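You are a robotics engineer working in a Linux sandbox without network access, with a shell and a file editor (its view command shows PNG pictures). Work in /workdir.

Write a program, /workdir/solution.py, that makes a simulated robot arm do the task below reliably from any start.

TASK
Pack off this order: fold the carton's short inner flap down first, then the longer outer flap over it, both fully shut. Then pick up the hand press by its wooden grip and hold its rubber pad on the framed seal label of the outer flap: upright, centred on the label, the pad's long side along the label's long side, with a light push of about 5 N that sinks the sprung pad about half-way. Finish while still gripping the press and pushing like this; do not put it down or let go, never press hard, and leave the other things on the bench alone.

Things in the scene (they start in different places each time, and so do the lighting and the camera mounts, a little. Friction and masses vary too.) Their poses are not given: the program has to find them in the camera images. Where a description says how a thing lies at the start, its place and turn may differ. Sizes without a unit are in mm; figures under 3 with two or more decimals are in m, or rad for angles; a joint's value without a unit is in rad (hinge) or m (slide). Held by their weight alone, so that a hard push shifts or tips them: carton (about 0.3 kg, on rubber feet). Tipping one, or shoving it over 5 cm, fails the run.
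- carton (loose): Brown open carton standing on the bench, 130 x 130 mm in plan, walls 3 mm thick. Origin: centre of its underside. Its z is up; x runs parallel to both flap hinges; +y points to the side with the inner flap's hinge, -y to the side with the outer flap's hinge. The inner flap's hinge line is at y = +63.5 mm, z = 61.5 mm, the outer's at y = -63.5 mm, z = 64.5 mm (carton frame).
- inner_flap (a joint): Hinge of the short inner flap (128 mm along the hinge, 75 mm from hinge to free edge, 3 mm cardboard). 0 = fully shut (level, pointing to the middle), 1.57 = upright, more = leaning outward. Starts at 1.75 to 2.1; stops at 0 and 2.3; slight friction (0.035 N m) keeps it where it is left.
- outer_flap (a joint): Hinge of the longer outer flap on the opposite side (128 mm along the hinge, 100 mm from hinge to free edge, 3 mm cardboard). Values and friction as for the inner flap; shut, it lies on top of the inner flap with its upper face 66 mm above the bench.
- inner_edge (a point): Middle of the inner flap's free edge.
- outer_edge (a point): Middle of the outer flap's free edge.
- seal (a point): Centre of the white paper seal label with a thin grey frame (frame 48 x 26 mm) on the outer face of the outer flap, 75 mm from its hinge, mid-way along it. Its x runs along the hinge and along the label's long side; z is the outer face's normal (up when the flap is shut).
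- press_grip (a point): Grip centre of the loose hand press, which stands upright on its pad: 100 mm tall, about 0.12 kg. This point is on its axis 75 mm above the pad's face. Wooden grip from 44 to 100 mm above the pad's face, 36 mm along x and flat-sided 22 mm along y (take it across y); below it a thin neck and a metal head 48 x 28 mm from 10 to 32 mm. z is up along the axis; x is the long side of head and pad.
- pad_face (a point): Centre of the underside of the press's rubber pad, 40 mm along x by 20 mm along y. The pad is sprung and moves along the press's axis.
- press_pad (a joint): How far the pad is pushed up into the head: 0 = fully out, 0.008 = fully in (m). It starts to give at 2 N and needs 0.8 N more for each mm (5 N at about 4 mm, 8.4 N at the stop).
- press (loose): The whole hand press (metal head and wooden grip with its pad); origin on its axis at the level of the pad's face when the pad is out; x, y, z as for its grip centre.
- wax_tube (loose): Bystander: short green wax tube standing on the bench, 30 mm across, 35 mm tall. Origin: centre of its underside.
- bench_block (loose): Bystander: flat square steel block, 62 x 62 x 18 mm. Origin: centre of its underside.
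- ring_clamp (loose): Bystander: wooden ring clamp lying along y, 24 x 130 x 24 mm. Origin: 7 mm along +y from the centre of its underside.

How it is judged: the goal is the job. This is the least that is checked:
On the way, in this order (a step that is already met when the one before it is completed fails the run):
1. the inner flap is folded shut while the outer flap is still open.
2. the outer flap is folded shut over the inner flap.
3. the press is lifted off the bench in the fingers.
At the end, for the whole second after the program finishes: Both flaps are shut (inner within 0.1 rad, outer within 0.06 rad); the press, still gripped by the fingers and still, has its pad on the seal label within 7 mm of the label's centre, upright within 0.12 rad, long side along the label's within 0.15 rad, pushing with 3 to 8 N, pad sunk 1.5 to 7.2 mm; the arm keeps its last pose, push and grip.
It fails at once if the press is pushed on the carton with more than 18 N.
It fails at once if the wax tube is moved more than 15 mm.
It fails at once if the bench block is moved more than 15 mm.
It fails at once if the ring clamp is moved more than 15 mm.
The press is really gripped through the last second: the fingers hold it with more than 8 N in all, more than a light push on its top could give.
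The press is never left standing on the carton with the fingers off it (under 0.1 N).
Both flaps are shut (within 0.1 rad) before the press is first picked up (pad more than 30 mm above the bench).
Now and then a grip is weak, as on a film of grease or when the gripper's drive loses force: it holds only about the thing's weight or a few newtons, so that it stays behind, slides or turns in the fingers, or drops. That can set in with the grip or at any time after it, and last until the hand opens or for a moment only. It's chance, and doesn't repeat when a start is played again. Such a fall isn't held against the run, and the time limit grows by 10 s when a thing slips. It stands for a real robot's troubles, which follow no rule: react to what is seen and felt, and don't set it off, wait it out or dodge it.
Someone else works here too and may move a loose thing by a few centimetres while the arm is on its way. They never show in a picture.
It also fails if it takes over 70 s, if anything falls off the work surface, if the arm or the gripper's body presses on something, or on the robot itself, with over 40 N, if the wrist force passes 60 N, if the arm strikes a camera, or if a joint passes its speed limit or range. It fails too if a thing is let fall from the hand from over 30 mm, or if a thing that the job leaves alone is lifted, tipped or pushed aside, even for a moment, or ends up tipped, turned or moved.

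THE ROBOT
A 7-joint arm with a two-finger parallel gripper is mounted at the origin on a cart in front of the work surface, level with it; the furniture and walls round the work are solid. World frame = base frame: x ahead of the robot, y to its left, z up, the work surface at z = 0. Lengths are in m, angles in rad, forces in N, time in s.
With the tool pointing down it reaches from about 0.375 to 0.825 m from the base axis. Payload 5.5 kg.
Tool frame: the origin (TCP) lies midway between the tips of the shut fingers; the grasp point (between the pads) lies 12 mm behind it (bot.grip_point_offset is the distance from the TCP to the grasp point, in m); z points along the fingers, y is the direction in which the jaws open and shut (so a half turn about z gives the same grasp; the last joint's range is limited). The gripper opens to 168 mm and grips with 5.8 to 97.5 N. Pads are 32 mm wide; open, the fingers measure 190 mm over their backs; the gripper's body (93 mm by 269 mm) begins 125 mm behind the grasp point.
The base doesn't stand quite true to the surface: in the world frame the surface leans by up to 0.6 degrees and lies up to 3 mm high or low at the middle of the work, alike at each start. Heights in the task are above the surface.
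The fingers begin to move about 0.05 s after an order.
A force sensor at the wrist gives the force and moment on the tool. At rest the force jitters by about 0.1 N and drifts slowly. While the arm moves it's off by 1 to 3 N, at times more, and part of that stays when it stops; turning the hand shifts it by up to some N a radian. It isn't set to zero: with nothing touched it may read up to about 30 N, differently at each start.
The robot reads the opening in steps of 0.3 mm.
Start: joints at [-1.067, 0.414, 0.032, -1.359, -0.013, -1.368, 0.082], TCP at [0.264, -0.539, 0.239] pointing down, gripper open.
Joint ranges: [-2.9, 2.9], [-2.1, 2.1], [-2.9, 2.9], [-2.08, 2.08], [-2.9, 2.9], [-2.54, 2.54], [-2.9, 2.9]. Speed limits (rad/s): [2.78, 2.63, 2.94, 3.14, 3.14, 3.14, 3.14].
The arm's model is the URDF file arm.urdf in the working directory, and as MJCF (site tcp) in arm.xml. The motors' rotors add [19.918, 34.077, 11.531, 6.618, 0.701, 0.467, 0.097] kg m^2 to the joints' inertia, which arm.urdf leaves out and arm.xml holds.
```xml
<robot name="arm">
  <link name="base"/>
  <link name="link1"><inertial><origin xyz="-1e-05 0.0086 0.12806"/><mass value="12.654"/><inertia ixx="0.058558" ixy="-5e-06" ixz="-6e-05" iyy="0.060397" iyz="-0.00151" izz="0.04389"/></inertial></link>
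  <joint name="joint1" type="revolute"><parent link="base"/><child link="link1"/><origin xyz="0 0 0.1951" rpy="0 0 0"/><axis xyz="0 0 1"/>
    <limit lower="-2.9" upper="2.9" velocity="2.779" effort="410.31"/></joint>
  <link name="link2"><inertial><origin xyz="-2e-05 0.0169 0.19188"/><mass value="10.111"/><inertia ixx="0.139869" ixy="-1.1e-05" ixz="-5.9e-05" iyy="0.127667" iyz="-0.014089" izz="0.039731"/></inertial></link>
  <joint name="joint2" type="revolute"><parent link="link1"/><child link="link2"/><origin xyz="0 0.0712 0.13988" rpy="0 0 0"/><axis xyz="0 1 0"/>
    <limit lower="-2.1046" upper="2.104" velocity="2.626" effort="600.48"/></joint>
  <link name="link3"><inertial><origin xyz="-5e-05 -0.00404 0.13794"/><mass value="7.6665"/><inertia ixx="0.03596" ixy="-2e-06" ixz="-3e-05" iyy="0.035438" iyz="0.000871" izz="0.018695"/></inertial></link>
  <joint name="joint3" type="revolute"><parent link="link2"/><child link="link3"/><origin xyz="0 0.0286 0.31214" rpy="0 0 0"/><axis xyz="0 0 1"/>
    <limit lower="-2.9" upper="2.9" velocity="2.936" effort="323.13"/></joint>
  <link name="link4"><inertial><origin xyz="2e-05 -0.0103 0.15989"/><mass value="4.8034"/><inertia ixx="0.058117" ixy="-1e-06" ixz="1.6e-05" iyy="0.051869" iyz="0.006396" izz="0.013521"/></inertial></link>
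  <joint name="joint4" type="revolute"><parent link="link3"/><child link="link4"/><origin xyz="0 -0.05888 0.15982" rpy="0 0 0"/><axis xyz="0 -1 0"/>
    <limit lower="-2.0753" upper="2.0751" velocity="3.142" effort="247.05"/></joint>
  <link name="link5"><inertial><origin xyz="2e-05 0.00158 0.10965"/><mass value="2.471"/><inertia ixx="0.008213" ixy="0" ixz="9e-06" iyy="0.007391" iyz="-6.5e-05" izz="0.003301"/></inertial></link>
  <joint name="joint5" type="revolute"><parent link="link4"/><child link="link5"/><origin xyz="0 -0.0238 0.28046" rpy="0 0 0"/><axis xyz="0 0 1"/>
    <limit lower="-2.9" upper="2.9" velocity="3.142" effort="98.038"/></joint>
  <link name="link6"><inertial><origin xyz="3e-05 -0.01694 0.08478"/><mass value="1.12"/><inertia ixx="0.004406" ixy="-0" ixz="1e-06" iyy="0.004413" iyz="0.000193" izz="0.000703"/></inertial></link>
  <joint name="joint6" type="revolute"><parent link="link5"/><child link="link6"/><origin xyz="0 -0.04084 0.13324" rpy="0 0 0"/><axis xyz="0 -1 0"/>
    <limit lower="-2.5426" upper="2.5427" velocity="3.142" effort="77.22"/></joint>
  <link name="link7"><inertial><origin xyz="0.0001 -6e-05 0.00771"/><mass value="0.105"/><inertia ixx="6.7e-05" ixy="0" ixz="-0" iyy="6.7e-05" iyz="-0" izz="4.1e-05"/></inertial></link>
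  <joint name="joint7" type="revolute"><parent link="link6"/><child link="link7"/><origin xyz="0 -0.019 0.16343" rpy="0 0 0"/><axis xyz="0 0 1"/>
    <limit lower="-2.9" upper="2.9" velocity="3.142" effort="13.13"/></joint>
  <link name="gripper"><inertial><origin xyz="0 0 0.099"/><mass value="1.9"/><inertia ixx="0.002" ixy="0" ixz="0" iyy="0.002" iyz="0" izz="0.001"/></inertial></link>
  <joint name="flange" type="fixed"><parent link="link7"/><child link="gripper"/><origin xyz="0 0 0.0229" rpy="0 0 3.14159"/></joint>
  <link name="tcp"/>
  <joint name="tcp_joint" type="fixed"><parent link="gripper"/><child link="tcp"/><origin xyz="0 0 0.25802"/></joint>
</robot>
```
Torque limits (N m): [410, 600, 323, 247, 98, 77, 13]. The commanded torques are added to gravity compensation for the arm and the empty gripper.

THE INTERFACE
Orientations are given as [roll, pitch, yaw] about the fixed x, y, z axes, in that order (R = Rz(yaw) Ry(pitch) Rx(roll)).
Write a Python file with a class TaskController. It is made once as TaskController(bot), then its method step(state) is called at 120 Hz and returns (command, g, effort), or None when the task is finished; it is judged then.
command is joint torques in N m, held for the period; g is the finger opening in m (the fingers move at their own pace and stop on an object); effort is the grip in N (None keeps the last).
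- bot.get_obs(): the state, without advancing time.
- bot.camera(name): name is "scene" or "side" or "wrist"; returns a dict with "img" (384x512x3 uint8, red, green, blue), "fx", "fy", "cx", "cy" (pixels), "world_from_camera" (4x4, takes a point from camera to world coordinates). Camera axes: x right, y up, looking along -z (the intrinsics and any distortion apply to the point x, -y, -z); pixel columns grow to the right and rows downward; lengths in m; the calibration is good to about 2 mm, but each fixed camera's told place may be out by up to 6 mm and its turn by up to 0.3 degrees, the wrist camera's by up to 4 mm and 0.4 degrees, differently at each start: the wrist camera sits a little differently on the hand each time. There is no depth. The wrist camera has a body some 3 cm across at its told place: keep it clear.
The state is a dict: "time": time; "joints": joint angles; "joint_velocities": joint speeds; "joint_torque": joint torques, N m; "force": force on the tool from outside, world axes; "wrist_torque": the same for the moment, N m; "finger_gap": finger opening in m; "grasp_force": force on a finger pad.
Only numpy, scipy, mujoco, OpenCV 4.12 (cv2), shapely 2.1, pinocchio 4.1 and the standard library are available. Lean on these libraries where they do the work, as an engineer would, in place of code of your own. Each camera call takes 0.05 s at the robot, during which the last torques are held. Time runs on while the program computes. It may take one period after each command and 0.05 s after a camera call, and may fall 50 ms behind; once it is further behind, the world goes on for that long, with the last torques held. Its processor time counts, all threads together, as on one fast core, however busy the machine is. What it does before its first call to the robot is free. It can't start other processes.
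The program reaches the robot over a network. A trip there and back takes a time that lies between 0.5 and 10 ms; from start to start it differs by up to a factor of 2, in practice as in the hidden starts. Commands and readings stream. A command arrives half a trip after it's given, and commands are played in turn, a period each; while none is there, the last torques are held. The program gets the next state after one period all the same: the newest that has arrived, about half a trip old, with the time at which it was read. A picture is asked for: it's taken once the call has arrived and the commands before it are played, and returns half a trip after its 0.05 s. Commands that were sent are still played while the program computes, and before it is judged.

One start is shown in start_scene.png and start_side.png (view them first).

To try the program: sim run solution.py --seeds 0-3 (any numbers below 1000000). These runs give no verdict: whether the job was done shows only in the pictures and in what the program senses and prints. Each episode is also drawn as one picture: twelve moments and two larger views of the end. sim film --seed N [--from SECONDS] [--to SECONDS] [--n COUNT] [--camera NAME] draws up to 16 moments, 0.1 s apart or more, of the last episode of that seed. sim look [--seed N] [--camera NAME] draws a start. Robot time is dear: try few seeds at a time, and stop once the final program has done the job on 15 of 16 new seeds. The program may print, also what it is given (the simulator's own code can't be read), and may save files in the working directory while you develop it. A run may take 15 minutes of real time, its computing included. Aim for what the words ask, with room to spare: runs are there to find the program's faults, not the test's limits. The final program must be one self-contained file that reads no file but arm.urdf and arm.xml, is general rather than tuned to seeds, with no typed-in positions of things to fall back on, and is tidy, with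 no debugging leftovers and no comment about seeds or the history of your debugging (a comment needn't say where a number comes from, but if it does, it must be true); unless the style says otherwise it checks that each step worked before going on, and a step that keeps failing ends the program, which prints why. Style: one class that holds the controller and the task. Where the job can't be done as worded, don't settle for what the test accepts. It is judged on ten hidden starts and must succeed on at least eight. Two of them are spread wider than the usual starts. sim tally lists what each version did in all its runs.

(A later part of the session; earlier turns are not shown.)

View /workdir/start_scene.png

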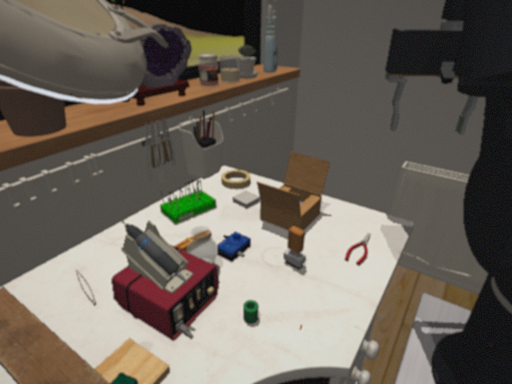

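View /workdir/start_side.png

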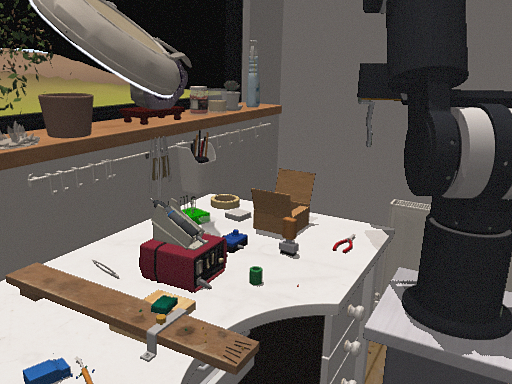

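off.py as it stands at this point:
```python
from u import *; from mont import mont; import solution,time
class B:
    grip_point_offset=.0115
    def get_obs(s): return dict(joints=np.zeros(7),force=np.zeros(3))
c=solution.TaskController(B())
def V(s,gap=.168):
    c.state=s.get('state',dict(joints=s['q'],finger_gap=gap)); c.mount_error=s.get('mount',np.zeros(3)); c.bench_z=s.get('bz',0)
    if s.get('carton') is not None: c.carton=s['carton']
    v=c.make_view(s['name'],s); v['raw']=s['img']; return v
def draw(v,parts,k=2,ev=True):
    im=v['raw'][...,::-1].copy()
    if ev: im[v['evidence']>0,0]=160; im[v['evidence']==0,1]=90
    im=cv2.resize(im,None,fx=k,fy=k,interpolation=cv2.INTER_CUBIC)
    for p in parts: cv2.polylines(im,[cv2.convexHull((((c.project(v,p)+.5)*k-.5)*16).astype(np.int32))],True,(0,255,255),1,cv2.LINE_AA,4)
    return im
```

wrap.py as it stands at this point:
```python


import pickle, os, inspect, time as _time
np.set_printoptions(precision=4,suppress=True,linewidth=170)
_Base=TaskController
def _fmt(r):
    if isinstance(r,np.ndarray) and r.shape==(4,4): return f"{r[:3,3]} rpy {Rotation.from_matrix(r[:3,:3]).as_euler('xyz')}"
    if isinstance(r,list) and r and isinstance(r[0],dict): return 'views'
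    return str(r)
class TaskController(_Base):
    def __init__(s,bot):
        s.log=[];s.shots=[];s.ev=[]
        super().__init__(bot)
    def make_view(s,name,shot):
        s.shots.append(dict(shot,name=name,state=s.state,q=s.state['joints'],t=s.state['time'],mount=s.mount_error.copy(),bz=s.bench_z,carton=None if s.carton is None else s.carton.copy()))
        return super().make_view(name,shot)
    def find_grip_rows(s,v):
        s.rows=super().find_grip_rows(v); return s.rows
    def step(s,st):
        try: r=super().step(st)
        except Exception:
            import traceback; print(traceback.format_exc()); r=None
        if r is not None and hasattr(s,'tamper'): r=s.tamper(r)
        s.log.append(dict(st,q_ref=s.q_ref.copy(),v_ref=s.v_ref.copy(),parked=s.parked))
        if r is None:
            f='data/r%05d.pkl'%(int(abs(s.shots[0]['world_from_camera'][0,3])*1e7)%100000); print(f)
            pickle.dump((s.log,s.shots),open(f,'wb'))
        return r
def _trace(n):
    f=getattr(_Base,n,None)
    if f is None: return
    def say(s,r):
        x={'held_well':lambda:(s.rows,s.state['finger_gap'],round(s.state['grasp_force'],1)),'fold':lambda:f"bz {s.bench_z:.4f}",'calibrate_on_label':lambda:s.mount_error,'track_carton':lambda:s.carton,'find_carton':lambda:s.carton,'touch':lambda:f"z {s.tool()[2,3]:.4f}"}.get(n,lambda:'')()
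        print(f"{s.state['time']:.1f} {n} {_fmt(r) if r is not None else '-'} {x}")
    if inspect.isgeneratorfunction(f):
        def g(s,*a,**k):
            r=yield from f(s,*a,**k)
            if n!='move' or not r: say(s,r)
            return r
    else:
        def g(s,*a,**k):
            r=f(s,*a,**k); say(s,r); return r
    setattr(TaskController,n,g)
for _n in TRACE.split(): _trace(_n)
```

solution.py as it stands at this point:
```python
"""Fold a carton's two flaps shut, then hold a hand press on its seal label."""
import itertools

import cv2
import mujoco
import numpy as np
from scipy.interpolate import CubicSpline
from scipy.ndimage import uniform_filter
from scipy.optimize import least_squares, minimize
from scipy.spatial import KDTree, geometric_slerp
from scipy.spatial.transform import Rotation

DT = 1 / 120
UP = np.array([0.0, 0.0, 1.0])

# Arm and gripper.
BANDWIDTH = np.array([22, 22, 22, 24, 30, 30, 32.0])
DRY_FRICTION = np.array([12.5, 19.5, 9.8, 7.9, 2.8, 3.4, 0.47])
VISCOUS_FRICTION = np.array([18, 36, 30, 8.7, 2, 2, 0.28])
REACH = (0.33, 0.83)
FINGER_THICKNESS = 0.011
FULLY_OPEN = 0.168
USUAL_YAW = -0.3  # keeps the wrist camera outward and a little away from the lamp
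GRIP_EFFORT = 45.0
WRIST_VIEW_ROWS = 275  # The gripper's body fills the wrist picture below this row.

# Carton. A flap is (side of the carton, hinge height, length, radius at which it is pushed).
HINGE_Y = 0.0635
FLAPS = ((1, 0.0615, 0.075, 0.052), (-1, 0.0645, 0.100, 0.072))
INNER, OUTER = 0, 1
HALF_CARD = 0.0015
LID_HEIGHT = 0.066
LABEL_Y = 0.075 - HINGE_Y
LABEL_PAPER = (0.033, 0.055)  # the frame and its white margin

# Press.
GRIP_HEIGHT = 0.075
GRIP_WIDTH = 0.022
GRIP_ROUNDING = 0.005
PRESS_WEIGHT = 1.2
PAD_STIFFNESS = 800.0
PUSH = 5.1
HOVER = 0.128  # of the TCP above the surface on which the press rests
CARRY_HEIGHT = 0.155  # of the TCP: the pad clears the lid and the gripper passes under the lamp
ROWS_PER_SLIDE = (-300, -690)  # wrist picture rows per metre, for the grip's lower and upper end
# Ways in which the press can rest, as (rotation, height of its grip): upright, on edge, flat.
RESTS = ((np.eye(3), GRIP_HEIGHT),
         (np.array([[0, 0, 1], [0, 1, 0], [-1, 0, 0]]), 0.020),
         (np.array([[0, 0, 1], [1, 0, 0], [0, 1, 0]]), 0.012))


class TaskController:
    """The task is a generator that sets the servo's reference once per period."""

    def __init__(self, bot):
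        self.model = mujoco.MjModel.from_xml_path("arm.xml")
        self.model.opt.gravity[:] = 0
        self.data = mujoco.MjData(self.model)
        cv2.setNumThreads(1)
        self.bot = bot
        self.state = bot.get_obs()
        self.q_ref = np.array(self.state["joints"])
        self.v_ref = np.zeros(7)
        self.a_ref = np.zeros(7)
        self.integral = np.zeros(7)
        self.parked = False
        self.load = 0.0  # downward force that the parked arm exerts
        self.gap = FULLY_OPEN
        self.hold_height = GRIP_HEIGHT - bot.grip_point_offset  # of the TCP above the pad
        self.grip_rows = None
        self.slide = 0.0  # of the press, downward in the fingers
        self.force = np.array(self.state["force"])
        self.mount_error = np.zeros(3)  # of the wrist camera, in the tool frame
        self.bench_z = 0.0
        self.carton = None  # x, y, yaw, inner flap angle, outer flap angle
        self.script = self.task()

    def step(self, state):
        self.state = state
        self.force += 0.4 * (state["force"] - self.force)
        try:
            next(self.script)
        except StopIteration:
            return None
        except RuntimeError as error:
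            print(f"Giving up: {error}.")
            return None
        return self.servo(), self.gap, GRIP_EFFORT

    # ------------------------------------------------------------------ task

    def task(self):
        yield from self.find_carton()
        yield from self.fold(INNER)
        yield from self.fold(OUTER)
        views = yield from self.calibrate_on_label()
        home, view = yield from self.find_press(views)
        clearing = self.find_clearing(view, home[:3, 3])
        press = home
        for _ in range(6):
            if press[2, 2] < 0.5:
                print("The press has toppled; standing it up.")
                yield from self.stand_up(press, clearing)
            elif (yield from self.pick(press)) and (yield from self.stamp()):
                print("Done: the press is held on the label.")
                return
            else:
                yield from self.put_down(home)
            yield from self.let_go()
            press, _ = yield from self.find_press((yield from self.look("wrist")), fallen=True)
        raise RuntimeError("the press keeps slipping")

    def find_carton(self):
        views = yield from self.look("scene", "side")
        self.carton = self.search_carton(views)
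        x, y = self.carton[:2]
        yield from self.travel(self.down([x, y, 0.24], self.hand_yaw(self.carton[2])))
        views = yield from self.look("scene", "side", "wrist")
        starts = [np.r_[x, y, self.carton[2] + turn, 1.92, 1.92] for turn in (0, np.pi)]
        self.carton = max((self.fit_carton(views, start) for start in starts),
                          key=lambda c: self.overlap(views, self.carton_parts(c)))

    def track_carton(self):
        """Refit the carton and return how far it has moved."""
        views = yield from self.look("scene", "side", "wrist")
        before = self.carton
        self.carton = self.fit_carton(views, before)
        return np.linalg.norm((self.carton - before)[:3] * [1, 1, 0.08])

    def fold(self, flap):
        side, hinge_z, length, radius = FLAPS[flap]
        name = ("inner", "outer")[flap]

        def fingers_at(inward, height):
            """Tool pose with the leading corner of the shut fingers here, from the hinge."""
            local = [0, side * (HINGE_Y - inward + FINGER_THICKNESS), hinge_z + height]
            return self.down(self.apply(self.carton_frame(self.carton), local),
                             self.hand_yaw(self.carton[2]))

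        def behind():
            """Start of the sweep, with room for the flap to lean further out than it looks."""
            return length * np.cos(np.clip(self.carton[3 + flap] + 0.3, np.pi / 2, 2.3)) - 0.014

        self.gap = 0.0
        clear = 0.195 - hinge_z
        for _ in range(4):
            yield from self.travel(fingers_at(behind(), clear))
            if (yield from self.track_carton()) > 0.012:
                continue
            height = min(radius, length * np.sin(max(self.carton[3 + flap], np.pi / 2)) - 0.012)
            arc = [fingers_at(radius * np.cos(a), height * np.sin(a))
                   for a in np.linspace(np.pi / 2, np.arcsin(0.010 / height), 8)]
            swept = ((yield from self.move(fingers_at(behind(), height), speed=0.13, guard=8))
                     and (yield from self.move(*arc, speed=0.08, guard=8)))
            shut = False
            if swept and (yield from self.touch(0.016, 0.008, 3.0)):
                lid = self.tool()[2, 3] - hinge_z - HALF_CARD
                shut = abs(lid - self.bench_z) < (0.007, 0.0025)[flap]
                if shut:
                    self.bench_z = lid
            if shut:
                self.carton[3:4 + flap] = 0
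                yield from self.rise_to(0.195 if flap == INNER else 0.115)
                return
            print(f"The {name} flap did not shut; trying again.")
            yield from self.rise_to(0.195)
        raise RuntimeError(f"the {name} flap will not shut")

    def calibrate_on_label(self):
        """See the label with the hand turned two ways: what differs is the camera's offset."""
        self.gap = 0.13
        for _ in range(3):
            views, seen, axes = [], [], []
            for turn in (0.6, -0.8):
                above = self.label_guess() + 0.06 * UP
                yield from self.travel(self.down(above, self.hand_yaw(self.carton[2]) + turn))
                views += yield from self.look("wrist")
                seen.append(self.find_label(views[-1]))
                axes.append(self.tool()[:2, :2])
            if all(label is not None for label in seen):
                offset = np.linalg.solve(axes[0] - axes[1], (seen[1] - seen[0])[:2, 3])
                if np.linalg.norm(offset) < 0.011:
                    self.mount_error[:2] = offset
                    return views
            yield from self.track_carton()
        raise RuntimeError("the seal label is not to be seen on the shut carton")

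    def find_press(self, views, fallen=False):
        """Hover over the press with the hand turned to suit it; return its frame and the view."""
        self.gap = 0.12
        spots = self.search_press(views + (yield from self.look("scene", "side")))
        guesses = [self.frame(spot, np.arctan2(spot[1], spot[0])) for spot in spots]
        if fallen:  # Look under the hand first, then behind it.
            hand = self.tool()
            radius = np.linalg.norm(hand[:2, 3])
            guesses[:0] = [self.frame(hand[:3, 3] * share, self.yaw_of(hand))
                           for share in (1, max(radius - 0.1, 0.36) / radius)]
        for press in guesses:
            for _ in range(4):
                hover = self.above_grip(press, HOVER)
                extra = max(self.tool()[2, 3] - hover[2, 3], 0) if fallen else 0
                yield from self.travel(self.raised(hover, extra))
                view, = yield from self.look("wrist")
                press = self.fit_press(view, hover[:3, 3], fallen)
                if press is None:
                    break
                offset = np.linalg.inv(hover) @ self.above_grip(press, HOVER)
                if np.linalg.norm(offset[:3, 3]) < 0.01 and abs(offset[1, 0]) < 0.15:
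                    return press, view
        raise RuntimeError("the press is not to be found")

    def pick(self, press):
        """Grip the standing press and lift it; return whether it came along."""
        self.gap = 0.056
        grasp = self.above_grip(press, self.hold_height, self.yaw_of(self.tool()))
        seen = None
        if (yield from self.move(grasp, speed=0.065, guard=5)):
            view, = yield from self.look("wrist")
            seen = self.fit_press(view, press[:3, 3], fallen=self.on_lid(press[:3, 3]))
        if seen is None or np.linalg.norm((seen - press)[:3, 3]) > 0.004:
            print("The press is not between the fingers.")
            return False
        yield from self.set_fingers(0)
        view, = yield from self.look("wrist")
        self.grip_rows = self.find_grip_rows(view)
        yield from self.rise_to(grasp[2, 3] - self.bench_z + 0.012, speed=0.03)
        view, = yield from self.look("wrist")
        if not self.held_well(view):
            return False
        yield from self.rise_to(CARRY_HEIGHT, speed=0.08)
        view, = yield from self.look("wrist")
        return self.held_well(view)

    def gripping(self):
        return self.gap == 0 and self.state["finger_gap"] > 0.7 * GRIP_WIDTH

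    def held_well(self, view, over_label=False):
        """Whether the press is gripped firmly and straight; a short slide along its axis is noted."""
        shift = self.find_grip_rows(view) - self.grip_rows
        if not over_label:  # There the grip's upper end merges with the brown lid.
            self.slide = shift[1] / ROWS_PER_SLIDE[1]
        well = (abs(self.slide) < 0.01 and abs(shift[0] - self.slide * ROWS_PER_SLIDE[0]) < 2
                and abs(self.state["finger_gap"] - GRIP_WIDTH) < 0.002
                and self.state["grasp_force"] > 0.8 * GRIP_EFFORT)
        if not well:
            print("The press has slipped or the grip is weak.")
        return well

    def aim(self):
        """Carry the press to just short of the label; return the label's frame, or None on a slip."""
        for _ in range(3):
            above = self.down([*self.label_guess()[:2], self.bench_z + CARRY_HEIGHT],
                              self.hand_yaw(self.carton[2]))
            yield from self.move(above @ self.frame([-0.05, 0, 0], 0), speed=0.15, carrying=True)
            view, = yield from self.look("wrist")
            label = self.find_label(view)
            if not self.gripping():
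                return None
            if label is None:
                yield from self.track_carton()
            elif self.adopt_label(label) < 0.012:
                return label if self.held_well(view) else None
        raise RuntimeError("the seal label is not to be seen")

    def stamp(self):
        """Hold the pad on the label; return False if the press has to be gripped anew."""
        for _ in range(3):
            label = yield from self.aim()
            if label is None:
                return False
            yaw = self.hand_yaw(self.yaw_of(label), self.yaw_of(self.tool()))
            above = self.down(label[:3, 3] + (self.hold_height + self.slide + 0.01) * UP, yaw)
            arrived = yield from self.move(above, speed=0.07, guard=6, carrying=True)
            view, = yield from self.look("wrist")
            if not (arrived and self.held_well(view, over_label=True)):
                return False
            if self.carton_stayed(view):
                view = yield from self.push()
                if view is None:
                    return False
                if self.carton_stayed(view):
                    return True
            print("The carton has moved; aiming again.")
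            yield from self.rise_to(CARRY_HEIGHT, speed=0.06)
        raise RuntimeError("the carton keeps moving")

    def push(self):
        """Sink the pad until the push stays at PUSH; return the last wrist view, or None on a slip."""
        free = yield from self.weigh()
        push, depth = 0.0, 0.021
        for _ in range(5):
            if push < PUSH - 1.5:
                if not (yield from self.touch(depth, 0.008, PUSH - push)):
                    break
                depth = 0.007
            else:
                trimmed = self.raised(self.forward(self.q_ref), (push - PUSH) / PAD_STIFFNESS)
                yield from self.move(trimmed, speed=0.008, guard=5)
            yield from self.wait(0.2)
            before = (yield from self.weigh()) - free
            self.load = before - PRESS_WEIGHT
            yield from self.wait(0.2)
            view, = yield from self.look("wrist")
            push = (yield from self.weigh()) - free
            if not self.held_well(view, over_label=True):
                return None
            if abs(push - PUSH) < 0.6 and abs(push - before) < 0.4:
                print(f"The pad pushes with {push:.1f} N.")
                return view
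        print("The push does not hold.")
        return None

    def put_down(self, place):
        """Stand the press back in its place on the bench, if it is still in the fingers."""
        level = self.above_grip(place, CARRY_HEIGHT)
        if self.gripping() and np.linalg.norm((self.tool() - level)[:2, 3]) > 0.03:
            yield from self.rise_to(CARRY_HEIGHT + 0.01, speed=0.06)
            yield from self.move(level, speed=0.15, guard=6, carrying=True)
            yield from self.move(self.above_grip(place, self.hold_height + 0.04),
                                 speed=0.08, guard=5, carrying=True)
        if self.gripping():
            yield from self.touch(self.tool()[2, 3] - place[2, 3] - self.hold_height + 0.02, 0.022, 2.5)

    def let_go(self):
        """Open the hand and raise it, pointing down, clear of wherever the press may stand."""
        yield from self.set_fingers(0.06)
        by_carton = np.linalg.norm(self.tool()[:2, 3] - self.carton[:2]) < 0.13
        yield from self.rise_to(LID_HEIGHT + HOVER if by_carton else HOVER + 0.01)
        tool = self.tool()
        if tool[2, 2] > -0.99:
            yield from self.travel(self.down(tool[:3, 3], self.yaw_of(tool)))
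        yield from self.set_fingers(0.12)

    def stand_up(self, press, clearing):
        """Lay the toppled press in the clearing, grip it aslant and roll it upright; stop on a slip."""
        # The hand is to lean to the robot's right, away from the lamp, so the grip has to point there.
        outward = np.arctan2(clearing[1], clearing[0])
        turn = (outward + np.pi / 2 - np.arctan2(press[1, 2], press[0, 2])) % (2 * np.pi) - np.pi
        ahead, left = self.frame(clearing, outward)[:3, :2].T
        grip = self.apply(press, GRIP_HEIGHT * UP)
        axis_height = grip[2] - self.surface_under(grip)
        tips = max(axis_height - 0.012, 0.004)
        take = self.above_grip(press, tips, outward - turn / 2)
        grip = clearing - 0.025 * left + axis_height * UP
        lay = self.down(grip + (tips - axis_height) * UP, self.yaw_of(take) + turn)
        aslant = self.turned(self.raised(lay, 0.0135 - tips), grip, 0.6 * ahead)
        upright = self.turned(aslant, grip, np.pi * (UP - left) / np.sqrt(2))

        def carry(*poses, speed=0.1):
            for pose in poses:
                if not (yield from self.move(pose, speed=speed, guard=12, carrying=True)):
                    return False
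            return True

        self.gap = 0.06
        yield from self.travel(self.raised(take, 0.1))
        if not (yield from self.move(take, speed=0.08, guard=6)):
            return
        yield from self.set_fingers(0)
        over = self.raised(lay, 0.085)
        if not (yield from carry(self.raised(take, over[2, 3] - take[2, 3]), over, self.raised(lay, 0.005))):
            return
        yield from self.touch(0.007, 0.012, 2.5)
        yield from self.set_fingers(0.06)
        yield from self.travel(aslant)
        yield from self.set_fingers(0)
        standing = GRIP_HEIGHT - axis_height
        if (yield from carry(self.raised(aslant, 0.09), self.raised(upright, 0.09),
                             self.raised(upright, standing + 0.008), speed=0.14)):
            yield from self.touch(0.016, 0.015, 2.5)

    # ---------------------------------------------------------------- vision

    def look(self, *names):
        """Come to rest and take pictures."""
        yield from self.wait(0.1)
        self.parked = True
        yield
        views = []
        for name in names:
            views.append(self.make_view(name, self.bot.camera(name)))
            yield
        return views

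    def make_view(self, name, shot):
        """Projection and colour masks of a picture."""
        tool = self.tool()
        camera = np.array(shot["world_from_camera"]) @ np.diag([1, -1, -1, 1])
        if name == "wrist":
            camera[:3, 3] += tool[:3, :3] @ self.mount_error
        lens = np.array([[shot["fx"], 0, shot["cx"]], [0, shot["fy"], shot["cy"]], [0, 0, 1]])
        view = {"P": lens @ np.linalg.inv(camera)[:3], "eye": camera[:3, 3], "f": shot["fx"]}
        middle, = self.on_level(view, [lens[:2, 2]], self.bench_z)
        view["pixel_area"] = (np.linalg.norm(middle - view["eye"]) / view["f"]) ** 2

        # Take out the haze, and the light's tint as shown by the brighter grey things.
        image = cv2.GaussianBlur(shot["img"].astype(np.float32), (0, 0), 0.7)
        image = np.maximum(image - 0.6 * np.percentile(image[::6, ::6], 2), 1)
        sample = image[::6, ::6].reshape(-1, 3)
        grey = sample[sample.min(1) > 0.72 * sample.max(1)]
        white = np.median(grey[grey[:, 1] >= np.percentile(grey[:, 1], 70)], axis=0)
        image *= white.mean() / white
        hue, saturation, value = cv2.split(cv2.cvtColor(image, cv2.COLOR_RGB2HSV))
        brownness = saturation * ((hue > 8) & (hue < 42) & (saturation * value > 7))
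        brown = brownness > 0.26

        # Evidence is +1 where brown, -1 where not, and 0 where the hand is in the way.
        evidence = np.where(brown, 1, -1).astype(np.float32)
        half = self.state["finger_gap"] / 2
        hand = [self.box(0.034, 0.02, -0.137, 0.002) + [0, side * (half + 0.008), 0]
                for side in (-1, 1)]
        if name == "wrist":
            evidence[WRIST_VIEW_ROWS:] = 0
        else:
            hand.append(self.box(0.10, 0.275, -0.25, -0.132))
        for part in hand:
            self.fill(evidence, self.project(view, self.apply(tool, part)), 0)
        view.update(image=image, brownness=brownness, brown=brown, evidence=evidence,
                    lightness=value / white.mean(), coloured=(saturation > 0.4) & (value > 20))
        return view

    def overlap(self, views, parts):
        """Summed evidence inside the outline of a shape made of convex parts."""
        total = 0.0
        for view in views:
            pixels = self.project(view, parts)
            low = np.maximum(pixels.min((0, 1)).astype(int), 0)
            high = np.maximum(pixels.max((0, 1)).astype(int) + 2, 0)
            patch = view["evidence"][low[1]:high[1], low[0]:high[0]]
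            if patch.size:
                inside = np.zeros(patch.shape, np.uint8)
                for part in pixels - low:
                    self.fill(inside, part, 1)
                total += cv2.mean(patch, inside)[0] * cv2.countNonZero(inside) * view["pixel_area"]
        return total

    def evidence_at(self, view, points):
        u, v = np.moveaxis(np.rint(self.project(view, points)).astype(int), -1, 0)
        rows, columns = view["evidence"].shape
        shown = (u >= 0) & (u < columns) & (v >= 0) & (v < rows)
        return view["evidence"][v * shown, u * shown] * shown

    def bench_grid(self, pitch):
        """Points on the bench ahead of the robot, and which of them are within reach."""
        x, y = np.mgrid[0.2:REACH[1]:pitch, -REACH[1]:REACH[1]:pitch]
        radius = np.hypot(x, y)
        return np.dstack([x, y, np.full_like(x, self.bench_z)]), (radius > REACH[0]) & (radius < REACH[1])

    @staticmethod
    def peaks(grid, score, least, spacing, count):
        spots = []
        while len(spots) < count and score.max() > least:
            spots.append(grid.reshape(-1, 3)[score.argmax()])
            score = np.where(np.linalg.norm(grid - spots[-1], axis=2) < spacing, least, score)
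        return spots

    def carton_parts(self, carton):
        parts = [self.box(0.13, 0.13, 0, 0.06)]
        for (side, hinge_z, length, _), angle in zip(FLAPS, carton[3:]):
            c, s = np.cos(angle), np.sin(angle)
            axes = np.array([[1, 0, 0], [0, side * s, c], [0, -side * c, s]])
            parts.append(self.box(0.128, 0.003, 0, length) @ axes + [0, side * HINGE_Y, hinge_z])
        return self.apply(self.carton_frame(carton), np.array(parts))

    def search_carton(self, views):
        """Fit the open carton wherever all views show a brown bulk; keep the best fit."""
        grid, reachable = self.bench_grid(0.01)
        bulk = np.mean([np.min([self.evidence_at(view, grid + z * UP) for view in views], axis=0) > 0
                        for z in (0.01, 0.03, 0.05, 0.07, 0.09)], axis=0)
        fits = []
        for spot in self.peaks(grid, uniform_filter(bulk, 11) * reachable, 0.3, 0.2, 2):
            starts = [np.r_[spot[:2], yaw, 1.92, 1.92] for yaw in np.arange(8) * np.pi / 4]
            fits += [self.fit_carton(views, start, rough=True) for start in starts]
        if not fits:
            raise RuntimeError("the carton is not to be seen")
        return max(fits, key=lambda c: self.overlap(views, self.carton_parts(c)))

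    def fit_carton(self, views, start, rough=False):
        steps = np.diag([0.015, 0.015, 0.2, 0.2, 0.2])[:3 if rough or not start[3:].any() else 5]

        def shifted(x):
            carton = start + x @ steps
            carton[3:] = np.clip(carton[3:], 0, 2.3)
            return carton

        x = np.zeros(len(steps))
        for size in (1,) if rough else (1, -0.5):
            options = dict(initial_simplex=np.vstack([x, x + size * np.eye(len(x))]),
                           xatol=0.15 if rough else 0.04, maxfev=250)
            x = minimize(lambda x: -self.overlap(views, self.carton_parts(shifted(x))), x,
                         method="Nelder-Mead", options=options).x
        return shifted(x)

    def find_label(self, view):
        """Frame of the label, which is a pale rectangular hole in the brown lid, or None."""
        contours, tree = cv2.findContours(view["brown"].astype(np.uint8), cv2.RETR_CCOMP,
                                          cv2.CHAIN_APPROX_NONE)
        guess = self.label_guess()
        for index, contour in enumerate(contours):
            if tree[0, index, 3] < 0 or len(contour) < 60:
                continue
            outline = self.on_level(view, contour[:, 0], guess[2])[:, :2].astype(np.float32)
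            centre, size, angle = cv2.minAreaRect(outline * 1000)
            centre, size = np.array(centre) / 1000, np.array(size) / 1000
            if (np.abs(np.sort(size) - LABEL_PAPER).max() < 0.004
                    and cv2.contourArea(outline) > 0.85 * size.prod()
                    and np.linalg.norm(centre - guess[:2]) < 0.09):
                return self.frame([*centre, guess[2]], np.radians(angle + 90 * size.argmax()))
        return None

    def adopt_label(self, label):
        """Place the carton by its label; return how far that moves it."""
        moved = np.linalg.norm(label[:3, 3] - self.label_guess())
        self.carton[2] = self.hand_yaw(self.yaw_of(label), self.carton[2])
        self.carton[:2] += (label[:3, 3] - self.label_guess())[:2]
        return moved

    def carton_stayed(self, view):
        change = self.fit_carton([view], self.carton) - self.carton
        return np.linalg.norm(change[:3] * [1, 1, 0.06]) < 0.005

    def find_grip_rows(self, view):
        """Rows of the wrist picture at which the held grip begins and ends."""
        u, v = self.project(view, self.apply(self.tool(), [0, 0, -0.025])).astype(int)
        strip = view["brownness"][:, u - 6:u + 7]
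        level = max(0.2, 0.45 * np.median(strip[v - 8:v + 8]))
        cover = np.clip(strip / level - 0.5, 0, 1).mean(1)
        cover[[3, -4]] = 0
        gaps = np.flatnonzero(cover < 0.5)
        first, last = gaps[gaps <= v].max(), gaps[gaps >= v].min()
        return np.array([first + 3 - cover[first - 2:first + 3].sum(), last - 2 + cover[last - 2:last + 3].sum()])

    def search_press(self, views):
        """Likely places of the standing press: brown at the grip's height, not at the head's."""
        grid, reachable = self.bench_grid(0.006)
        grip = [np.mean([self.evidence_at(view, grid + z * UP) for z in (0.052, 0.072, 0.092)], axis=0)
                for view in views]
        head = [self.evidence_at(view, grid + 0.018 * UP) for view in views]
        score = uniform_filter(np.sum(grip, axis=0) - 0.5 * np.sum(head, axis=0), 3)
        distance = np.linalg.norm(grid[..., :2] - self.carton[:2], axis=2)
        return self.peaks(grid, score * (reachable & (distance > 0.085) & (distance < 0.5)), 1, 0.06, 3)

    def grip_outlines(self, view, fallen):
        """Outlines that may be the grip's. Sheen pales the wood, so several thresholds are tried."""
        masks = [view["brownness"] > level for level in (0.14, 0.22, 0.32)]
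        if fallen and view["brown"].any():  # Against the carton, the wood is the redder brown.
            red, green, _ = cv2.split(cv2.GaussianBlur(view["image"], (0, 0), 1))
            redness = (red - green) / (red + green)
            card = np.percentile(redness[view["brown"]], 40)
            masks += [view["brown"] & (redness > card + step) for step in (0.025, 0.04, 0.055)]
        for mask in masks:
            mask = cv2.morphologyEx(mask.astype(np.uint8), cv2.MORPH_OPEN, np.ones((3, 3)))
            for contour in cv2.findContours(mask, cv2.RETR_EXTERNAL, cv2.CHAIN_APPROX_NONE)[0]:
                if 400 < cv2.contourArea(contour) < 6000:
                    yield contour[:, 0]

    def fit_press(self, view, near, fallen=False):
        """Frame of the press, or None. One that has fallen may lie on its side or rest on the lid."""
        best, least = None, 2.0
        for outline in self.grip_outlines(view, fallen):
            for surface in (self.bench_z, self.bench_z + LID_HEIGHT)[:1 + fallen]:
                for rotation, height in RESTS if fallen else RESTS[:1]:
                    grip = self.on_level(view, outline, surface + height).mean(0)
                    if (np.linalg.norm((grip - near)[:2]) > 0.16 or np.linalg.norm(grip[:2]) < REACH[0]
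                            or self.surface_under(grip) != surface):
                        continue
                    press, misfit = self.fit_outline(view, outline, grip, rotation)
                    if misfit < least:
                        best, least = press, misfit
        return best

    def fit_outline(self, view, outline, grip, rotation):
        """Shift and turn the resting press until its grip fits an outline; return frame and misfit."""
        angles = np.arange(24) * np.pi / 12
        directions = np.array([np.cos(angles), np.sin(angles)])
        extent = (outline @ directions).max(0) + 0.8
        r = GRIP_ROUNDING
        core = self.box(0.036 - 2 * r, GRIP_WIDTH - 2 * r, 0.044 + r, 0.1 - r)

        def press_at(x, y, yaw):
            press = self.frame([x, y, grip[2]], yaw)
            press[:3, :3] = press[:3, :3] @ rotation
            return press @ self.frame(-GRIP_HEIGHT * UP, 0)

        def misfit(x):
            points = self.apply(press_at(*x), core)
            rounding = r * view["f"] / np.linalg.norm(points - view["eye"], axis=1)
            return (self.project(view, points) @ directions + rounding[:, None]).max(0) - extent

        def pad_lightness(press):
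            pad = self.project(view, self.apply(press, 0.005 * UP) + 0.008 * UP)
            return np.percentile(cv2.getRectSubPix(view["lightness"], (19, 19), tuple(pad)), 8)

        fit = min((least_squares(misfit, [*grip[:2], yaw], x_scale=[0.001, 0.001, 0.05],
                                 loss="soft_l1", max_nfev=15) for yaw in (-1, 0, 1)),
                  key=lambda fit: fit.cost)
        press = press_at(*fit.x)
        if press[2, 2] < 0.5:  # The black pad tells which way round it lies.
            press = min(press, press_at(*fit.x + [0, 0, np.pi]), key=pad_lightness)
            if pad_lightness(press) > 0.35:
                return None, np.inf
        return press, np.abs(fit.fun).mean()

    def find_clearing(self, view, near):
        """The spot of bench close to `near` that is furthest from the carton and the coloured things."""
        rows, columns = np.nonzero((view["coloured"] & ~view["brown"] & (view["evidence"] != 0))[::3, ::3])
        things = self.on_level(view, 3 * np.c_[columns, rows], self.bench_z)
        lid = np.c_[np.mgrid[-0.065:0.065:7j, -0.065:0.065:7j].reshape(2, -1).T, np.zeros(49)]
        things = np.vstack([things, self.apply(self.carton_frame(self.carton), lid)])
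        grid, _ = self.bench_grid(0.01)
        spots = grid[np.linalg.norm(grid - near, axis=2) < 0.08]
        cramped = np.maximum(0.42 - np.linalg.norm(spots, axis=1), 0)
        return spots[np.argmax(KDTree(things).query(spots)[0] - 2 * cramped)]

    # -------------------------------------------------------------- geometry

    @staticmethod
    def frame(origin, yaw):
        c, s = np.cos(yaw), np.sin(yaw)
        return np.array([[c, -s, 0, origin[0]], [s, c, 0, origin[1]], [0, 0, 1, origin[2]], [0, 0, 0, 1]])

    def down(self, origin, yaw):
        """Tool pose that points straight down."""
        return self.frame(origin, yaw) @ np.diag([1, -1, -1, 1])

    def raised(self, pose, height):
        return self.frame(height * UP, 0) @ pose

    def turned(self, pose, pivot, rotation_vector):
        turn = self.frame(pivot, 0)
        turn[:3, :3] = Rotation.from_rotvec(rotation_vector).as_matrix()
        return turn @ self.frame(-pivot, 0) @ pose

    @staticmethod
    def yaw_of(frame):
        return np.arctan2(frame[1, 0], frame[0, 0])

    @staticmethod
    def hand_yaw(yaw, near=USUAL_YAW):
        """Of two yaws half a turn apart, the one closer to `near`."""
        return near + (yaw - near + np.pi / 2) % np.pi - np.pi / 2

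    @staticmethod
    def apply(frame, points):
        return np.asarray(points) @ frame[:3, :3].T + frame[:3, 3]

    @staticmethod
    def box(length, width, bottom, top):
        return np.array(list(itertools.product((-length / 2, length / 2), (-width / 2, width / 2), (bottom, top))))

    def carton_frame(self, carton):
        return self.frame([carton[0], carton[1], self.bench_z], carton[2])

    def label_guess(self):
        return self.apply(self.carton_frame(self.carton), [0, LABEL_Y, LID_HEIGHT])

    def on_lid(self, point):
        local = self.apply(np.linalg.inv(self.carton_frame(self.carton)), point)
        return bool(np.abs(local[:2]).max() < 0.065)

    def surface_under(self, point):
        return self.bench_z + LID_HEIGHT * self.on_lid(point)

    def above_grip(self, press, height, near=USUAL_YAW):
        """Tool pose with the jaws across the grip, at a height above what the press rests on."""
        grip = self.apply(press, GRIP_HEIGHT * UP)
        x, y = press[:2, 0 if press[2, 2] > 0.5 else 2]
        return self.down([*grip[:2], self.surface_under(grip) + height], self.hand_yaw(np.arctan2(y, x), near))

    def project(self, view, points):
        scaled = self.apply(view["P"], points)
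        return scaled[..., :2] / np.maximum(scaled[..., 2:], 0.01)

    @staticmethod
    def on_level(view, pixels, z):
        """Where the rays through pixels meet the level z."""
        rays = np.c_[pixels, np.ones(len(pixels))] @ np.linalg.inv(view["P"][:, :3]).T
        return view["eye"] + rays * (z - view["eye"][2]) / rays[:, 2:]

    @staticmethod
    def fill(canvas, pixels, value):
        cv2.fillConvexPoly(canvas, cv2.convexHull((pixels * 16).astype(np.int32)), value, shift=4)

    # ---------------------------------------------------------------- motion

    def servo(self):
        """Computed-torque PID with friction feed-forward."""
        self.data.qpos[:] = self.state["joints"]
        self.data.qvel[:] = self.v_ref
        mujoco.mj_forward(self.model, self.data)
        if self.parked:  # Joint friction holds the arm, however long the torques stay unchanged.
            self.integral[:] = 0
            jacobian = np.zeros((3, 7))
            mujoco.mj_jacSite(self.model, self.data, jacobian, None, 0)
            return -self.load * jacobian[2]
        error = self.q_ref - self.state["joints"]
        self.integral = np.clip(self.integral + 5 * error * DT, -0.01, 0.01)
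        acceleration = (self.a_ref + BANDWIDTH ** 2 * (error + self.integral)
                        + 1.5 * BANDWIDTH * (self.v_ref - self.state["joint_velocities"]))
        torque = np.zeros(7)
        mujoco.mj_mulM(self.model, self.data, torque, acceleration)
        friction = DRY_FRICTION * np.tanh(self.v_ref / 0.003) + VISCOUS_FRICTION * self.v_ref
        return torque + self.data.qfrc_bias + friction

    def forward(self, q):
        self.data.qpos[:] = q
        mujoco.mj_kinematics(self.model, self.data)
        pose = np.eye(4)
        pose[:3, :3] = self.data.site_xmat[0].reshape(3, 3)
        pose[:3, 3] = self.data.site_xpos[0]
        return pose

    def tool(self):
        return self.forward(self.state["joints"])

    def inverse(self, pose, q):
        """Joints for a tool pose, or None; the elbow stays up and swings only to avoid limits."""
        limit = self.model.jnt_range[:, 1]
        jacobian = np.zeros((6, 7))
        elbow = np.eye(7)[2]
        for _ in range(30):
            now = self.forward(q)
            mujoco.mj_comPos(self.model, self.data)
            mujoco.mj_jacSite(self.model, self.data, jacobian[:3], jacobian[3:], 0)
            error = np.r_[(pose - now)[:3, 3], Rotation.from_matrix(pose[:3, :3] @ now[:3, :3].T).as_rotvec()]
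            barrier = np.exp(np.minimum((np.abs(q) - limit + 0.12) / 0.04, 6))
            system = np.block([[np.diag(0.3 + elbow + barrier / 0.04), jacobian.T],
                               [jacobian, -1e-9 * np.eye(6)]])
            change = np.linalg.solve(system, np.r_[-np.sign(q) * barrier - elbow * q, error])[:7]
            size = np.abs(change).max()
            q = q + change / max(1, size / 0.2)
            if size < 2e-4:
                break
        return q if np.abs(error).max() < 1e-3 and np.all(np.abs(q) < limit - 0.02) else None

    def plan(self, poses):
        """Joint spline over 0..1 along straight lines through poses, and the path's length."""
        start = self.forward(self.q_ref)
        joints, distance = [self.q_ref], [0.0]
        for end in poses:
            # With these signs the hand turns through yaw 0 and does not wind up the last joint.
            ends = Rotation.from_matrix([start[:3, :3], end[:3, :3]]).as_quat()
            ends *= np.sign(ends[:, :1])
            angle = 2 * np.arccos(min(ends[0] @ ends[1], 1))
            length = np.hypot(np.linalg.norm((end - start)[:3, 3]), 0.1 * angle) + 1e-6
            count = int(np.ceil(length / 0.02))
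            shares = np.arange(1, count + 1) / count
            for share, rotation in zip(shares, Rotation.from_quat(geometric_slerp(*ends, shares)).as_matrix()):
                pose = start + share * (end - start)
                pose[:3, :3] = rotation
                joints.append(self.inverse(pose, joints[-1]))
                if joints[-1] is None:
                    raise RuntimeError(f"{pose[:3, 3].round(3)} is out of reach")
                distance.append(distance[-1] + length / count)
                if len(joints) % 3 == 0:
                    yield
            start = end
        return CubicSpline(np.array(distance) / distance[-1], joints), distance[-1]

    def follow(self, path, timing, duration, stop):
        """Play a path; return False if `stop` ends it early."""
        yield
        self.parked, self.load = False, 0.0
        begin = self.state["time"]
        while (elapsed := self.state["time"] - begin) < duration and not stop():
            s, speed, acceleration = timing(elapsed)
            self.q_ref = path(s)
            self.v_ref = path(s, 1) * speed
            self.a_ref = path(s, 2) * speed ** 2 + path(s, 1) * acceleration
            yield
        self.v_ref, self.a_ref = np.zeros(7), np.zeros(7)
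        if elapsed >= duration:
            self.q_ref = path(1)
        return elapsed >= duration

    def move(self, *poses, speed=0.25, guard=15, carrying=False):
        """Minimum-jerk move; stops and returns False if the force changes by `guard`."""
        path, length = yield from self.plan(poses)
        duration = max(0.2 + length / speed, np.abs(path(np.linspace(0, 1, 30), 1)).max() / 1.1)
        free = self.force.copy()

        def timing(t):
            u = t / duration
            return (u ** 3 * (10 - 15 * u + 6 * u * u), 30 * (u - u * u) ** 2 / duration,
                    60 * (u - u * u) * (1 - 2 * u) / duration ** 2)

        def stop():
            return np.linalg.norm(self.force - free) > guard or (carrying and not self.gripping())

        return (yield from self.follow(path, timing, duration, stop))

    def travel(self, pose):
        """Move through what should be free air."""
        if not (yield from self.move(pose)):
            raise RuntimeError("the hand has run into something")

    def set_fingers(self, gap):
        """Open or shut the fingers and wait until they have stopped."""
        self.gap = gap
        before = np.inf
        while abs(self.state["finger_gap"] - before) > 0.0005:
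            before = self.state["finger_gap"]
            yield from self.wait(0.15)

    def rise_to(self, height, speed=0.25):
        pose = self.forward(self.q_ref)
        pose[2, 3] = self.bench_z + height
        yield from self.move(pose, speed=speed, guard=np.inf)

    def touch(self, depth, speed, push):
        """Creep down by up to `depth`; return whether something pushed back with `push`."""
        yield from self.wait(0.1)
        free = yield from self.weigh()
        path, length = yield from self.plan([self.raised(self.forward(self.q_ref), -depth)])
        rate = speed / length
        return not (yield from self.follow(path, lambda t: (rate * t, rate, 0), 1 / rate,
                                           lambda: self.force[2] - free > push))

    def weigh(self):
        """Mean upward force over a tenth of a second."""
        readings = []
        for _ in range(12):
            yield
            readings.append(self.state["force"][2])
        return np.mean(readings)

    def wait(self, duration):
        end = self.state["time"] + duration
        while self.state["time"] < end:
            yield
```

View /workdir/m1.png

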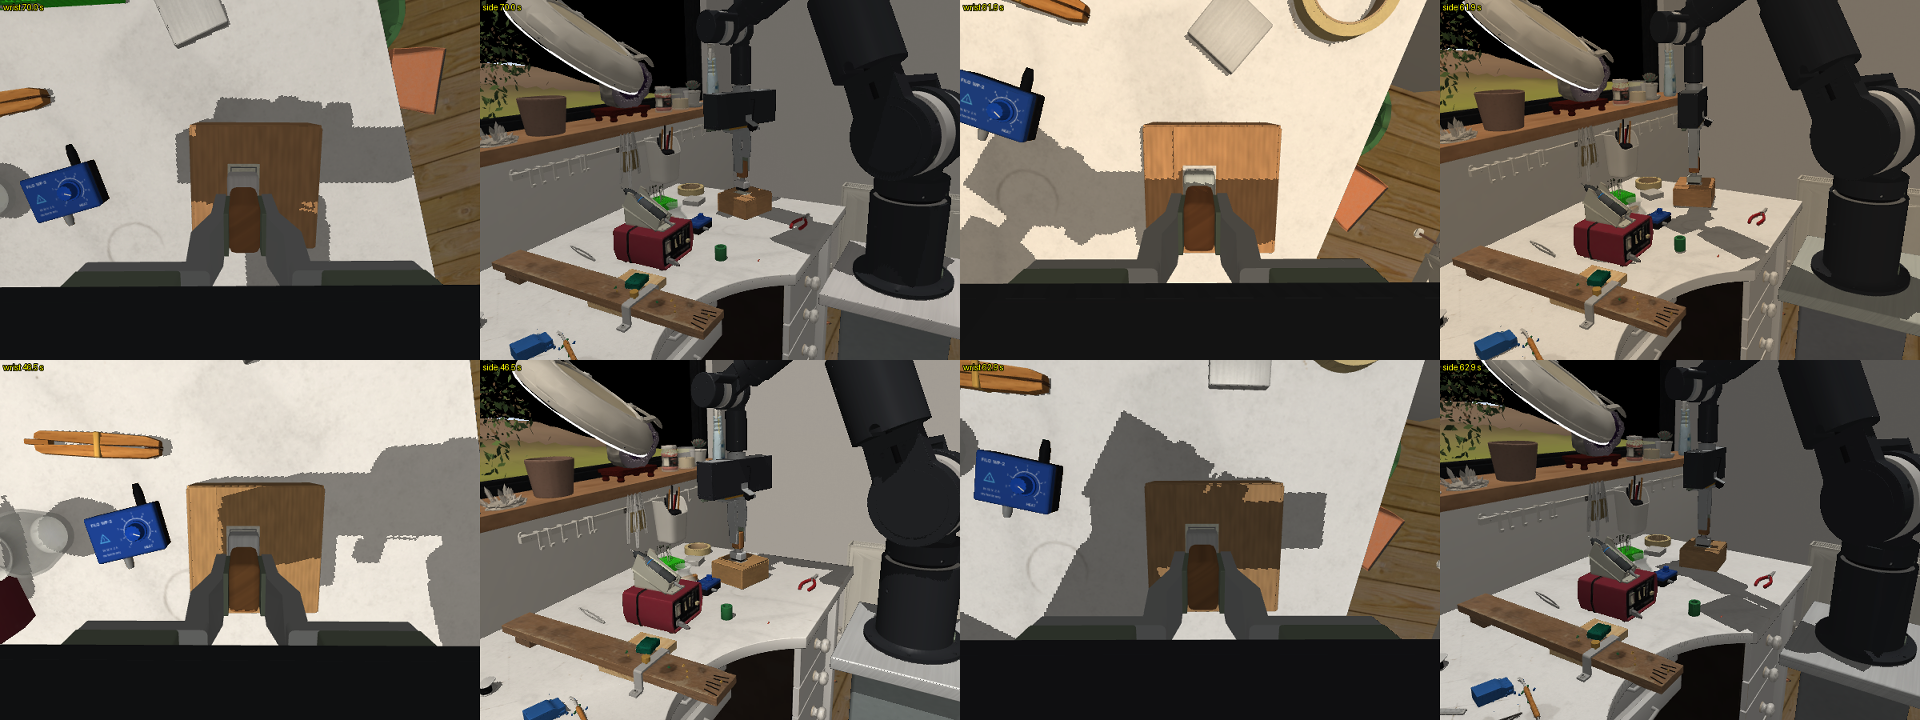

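```bash
cd /workdir; grep -E "^seed|peaks|^    [0-9]+\.[0-9] |^    [A-Z]" out.txt | cut -c1-130
python3 - <<'E'
s=open('solution.py').read()
def R(a,b):
    global s
    assert s.count(a)>=1,a
    s=s.replace(a,b)
def B(a,b,t):
    global s
    i=s.index(a); s=s[:i]+t+s[s.index(b,i):]
B("    def held_well(","    def aim(",'''    def held_well(self, view, over_label=False):
        """Whether the press is gripped firmly and straight; a short slide along its axis is noted."""
        rows = self.find_grip_rows(view)
        shift = rows - self.grip_rows
        # The grip's upper end cannot be told from the lid or anything else brown behind it.
        if not over_label and rows[1] - rows[0] < GRIP_ROW_COUNT + 1.5:
            self.slide = shift[1] / ROWS_PER_SLIDE[1]
        if abs(self.state["finger_gap"] - GRIP_WIDTH) > 0.002:
            print("The press is not held across its flats.")
        elif self.state["grasp_force"] < 0.8 * GRIP_EFFORT:
            print(f"The grip is weak: {self.state['grasp_force']:.0f} N.")
        elif abs(self.slide) > 0.01 or abs(shift[0] - self.slide * ROWS_PER_SLIDE[0]) > 2:
            print("The press has shifted in the fingers.")
        else:
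            return True
        return False

''')
R('''        self.grip_rows = self.find_grip_rows(view)
''','''        rows = self.find_grip_rows(view)
        self.grip_rows, self.slide = np.minimum(rows, rows[0] + GRIP_ROW_COUNT), 0.0
''')
R("ROWS_PER_SLIDE = (-300, -690)  # wrist picture rows","GRIP_ROW_COUNT = 70  # rows of the wrist picture that the held grip spans\nROWS_PER_SLIDE = (-300, -690)  # rows")
R('''            else:
                yield from self.put_down(home)
''','''            else:
                home = home if self.on_lid(press[:3, 3]) else press
                yield from self.put_down(home)
''')
R("def grip_outlines(self, view, fallen):","def grip_outlines(self, view):");R("self.grip_outlines(view, fallen)","self.grip_outlines(view)");R('if fallen and view["brown"].any()','if view["brown"].any()')
R('''            if not self.gripping():
                return None
''','''            if not self.gripping():
                print("The press has dropped.")
                return None
''')
open('solution.py','w').write(s)
s=open('wrap.py').read()
R("def _fmt(r):\n","def _fmt(r):\n    if isinstance(r,tuple): r=r[0]\n");R("        if r is None:\n","        if r is None or 69.9<st['time']<69.909:\n")
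open('wrap.py','w').write(s)
E
python3 -c "
from off import *;import glob
for f in sorted(glob.glob('data/r*')):
    log,sh=pickle.load(open(f,'rb'));o=[]
    for w in [s for s in sh if s['name']=='wrist' and .05<s['state']['finger_gap']<.125 and 17<s['t']<21.7]:
        v=V(w);t=time.time();p=c.fit_press(v,fk(w['q'])[:3,3]);o.append(None if p is None else (p[:2,3]*1e3).round(1).tolist())
    print(f,o,round(time.time()-t,2))
"; sim film --seed 3 --from 29 --to 49 --n 16 --camera side
```

```text
seed 0: stopped at 70.00 s: out of time (70.0 s, 1.14 s of it while the program computed)
  peaks (forces smoothed over 0.04 s; joint_speed as a share of its limit): {'wrist_N': 12.91, 'joint_speed': 0.69}
    20.2 find_press (array([[ 0.2367,  0.9716,  0.    ,  0.4868],
    FORCED DROP 25.825 [ 0.4717 -0.1747  0.155 ]
    26.2 move False 
    26.4 put_down - 
    30.5 find_press (array([[ 0.    , -0.0907, -0.9959,  0.4613],
    The press has toppled; standing it up.
    46.1 stand_up - 
    50.8 find_press (array([[-0.0169, -0.9999,  0.    ,  0.4386],
    The press has slipped or the grip is weak.
    59.4 put_down - 
    62.0 find_press (array([[ 0.2692,  0.9631,  0.    ,  0.4863],
seed 1: ran (61.88 s, 0.99 s of it while the program computed)
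  peaks (forces smoothed over 0.04 s; joint_speed as a share of its limit): {'wrist_N': 10.43, 'joint_speed': 0.71}
    18.4 find_press (array([[ 0.9939, -0.1102,  0.    ,  0.4779],
    FORCED DROP 23.2167 [ 0.4891 -0.176   0.1552]
    23.6 move False 
    23.8 put_down - 
    28.4 find_press (array([[-0.9162,  0.    , -0.4008,  0.4982],
    The press has toppled; standing it up.
    44.4 stand_up - 
    50.3 find_press (array([[ 0.97  ,  0.243 ,  0.    ,  0.4019],
    The pad pushes with 5.0 N.
    Done: the press is held on the label.
seed 2: ran (46.48 s, 0.94 s of it while the program computed)
  peaks (forces smoothed over 0.04 s; joint_speed as a share of its limit): {'wrist_N': 6.58, 'joint_speed': 0.66}; upsets: ['pres
    19.5 find_press (array([[-0.566 ,  0.8244,  0.    ,  0.4524],
    FORCED DROP 26.1083 [ 0.4832 -0.1463  0.1534]
    26.7 move False 
    31.5 put_down - 
    34.8 find_press (array([[ 0.5172, -0.8558,  0.    ,  0.4417],
    The pad pushes with 5.3 N.
    Done: the press is held on the label.
seed 3: ran (62.85 s, 1.16 s of it while the program computed)
  peaks (forces smoothed over 0.04 s; joint_speed as a share of its limit): {'wrist_N': 14.6, 'joint_speed': 0.71}; upsets: ['pres
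    19.5 find_press (array([[ 0.0201,  0.9998,  0.    ,  0.4382],
    FORCED DROP 24.55 [ 0.4618 -0.1617  0.1552]
    24.9 move False 
    25.1 put_down - 
    29.8 find_press (array([[-0.5624,  0.    , -0.8269,  0.4461],
    The press has toppled; standing it up.
    45.2 stand_up - 
    51.1 find_press (array([[ 0.9986,  0.0524,  0.    ,  0.4183],
    The pad pushes with 5.1 N.
    Done: the press is held on the label.
seed 0 drawn, picture: /workdir/pics/film_31_0.png
seed 1 drawn, picture: /workdir/pics/film_31_1.png
seed 2 drawn, picture: /workdir/pics/film_31_2.png
seed 3 drawn, picture: /workdir/pics/film_31_3.png
data/r08083.pkl [[419.7, -17.0], [419.5, -16.8], [420.0, -16.1]] 0.06
data/r09833.pkl [None, [422.5, 32.3], [422.3, 32.6], [422.7, 32.6]] 0.07
data/r39931.pkl [[468.1, -50.3], [468.1, -50.1], [468.0, -50.3]] 0.08
data/r43749.pkl [[438.7, -91.9], [438.2, -92.0], [438.1, -92.2]] 0.06
data/r45805.pkl [[443.8, 33.7], [443.8, 33.8], [443.8, 34.2]] 0.09
data/r48424.pkl [[452.9, 6.7], [452.4, 6.8], [452.4, 7.0]] 0.1
data/r51564.pkl [[430.4, 55.6], [430.4, 55.9], [430.2, 55.8]] 0.07
data/r56325.pkl [[430.4, 26.3], [430.8, 26.4]] 0.07
data/r57064.pkl [[477.9, -109.5], [477.9, -109.3], [478.3, -109.5]] 0.07
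data/r57581.pkl [[405.1, -114.8], [404.9, -114.5], [404.6, -114.7]] 0.07
data/r60828.pkl [[464.8, 21.6], [464.4, 22.0], [464.3, 21.7]] 0.07
data/r63892.pkl [[460.0, -106.4], [459.9, -106.4], [460.2, -106.6]] 0.07
data/r64447.pkl [[455.2, 69.7], [455.2, 70.0], [455.4, 69.9]] 0.15
data/r67520.pkl [None, None, [425.2, 20.6], [425.0, 20.6], [425.0, 21.1]] 0.07
data/r71535.pkl [[462.8, 10.4], [462.3, 10.0], [462.1, 10.1]] 0.03
data/r95482.pkl [[487.1, 38.3], [486.8, 38.0], [486.3, 37.9]] 0.03
picture: /workdir/pics/part_0_3.png
```

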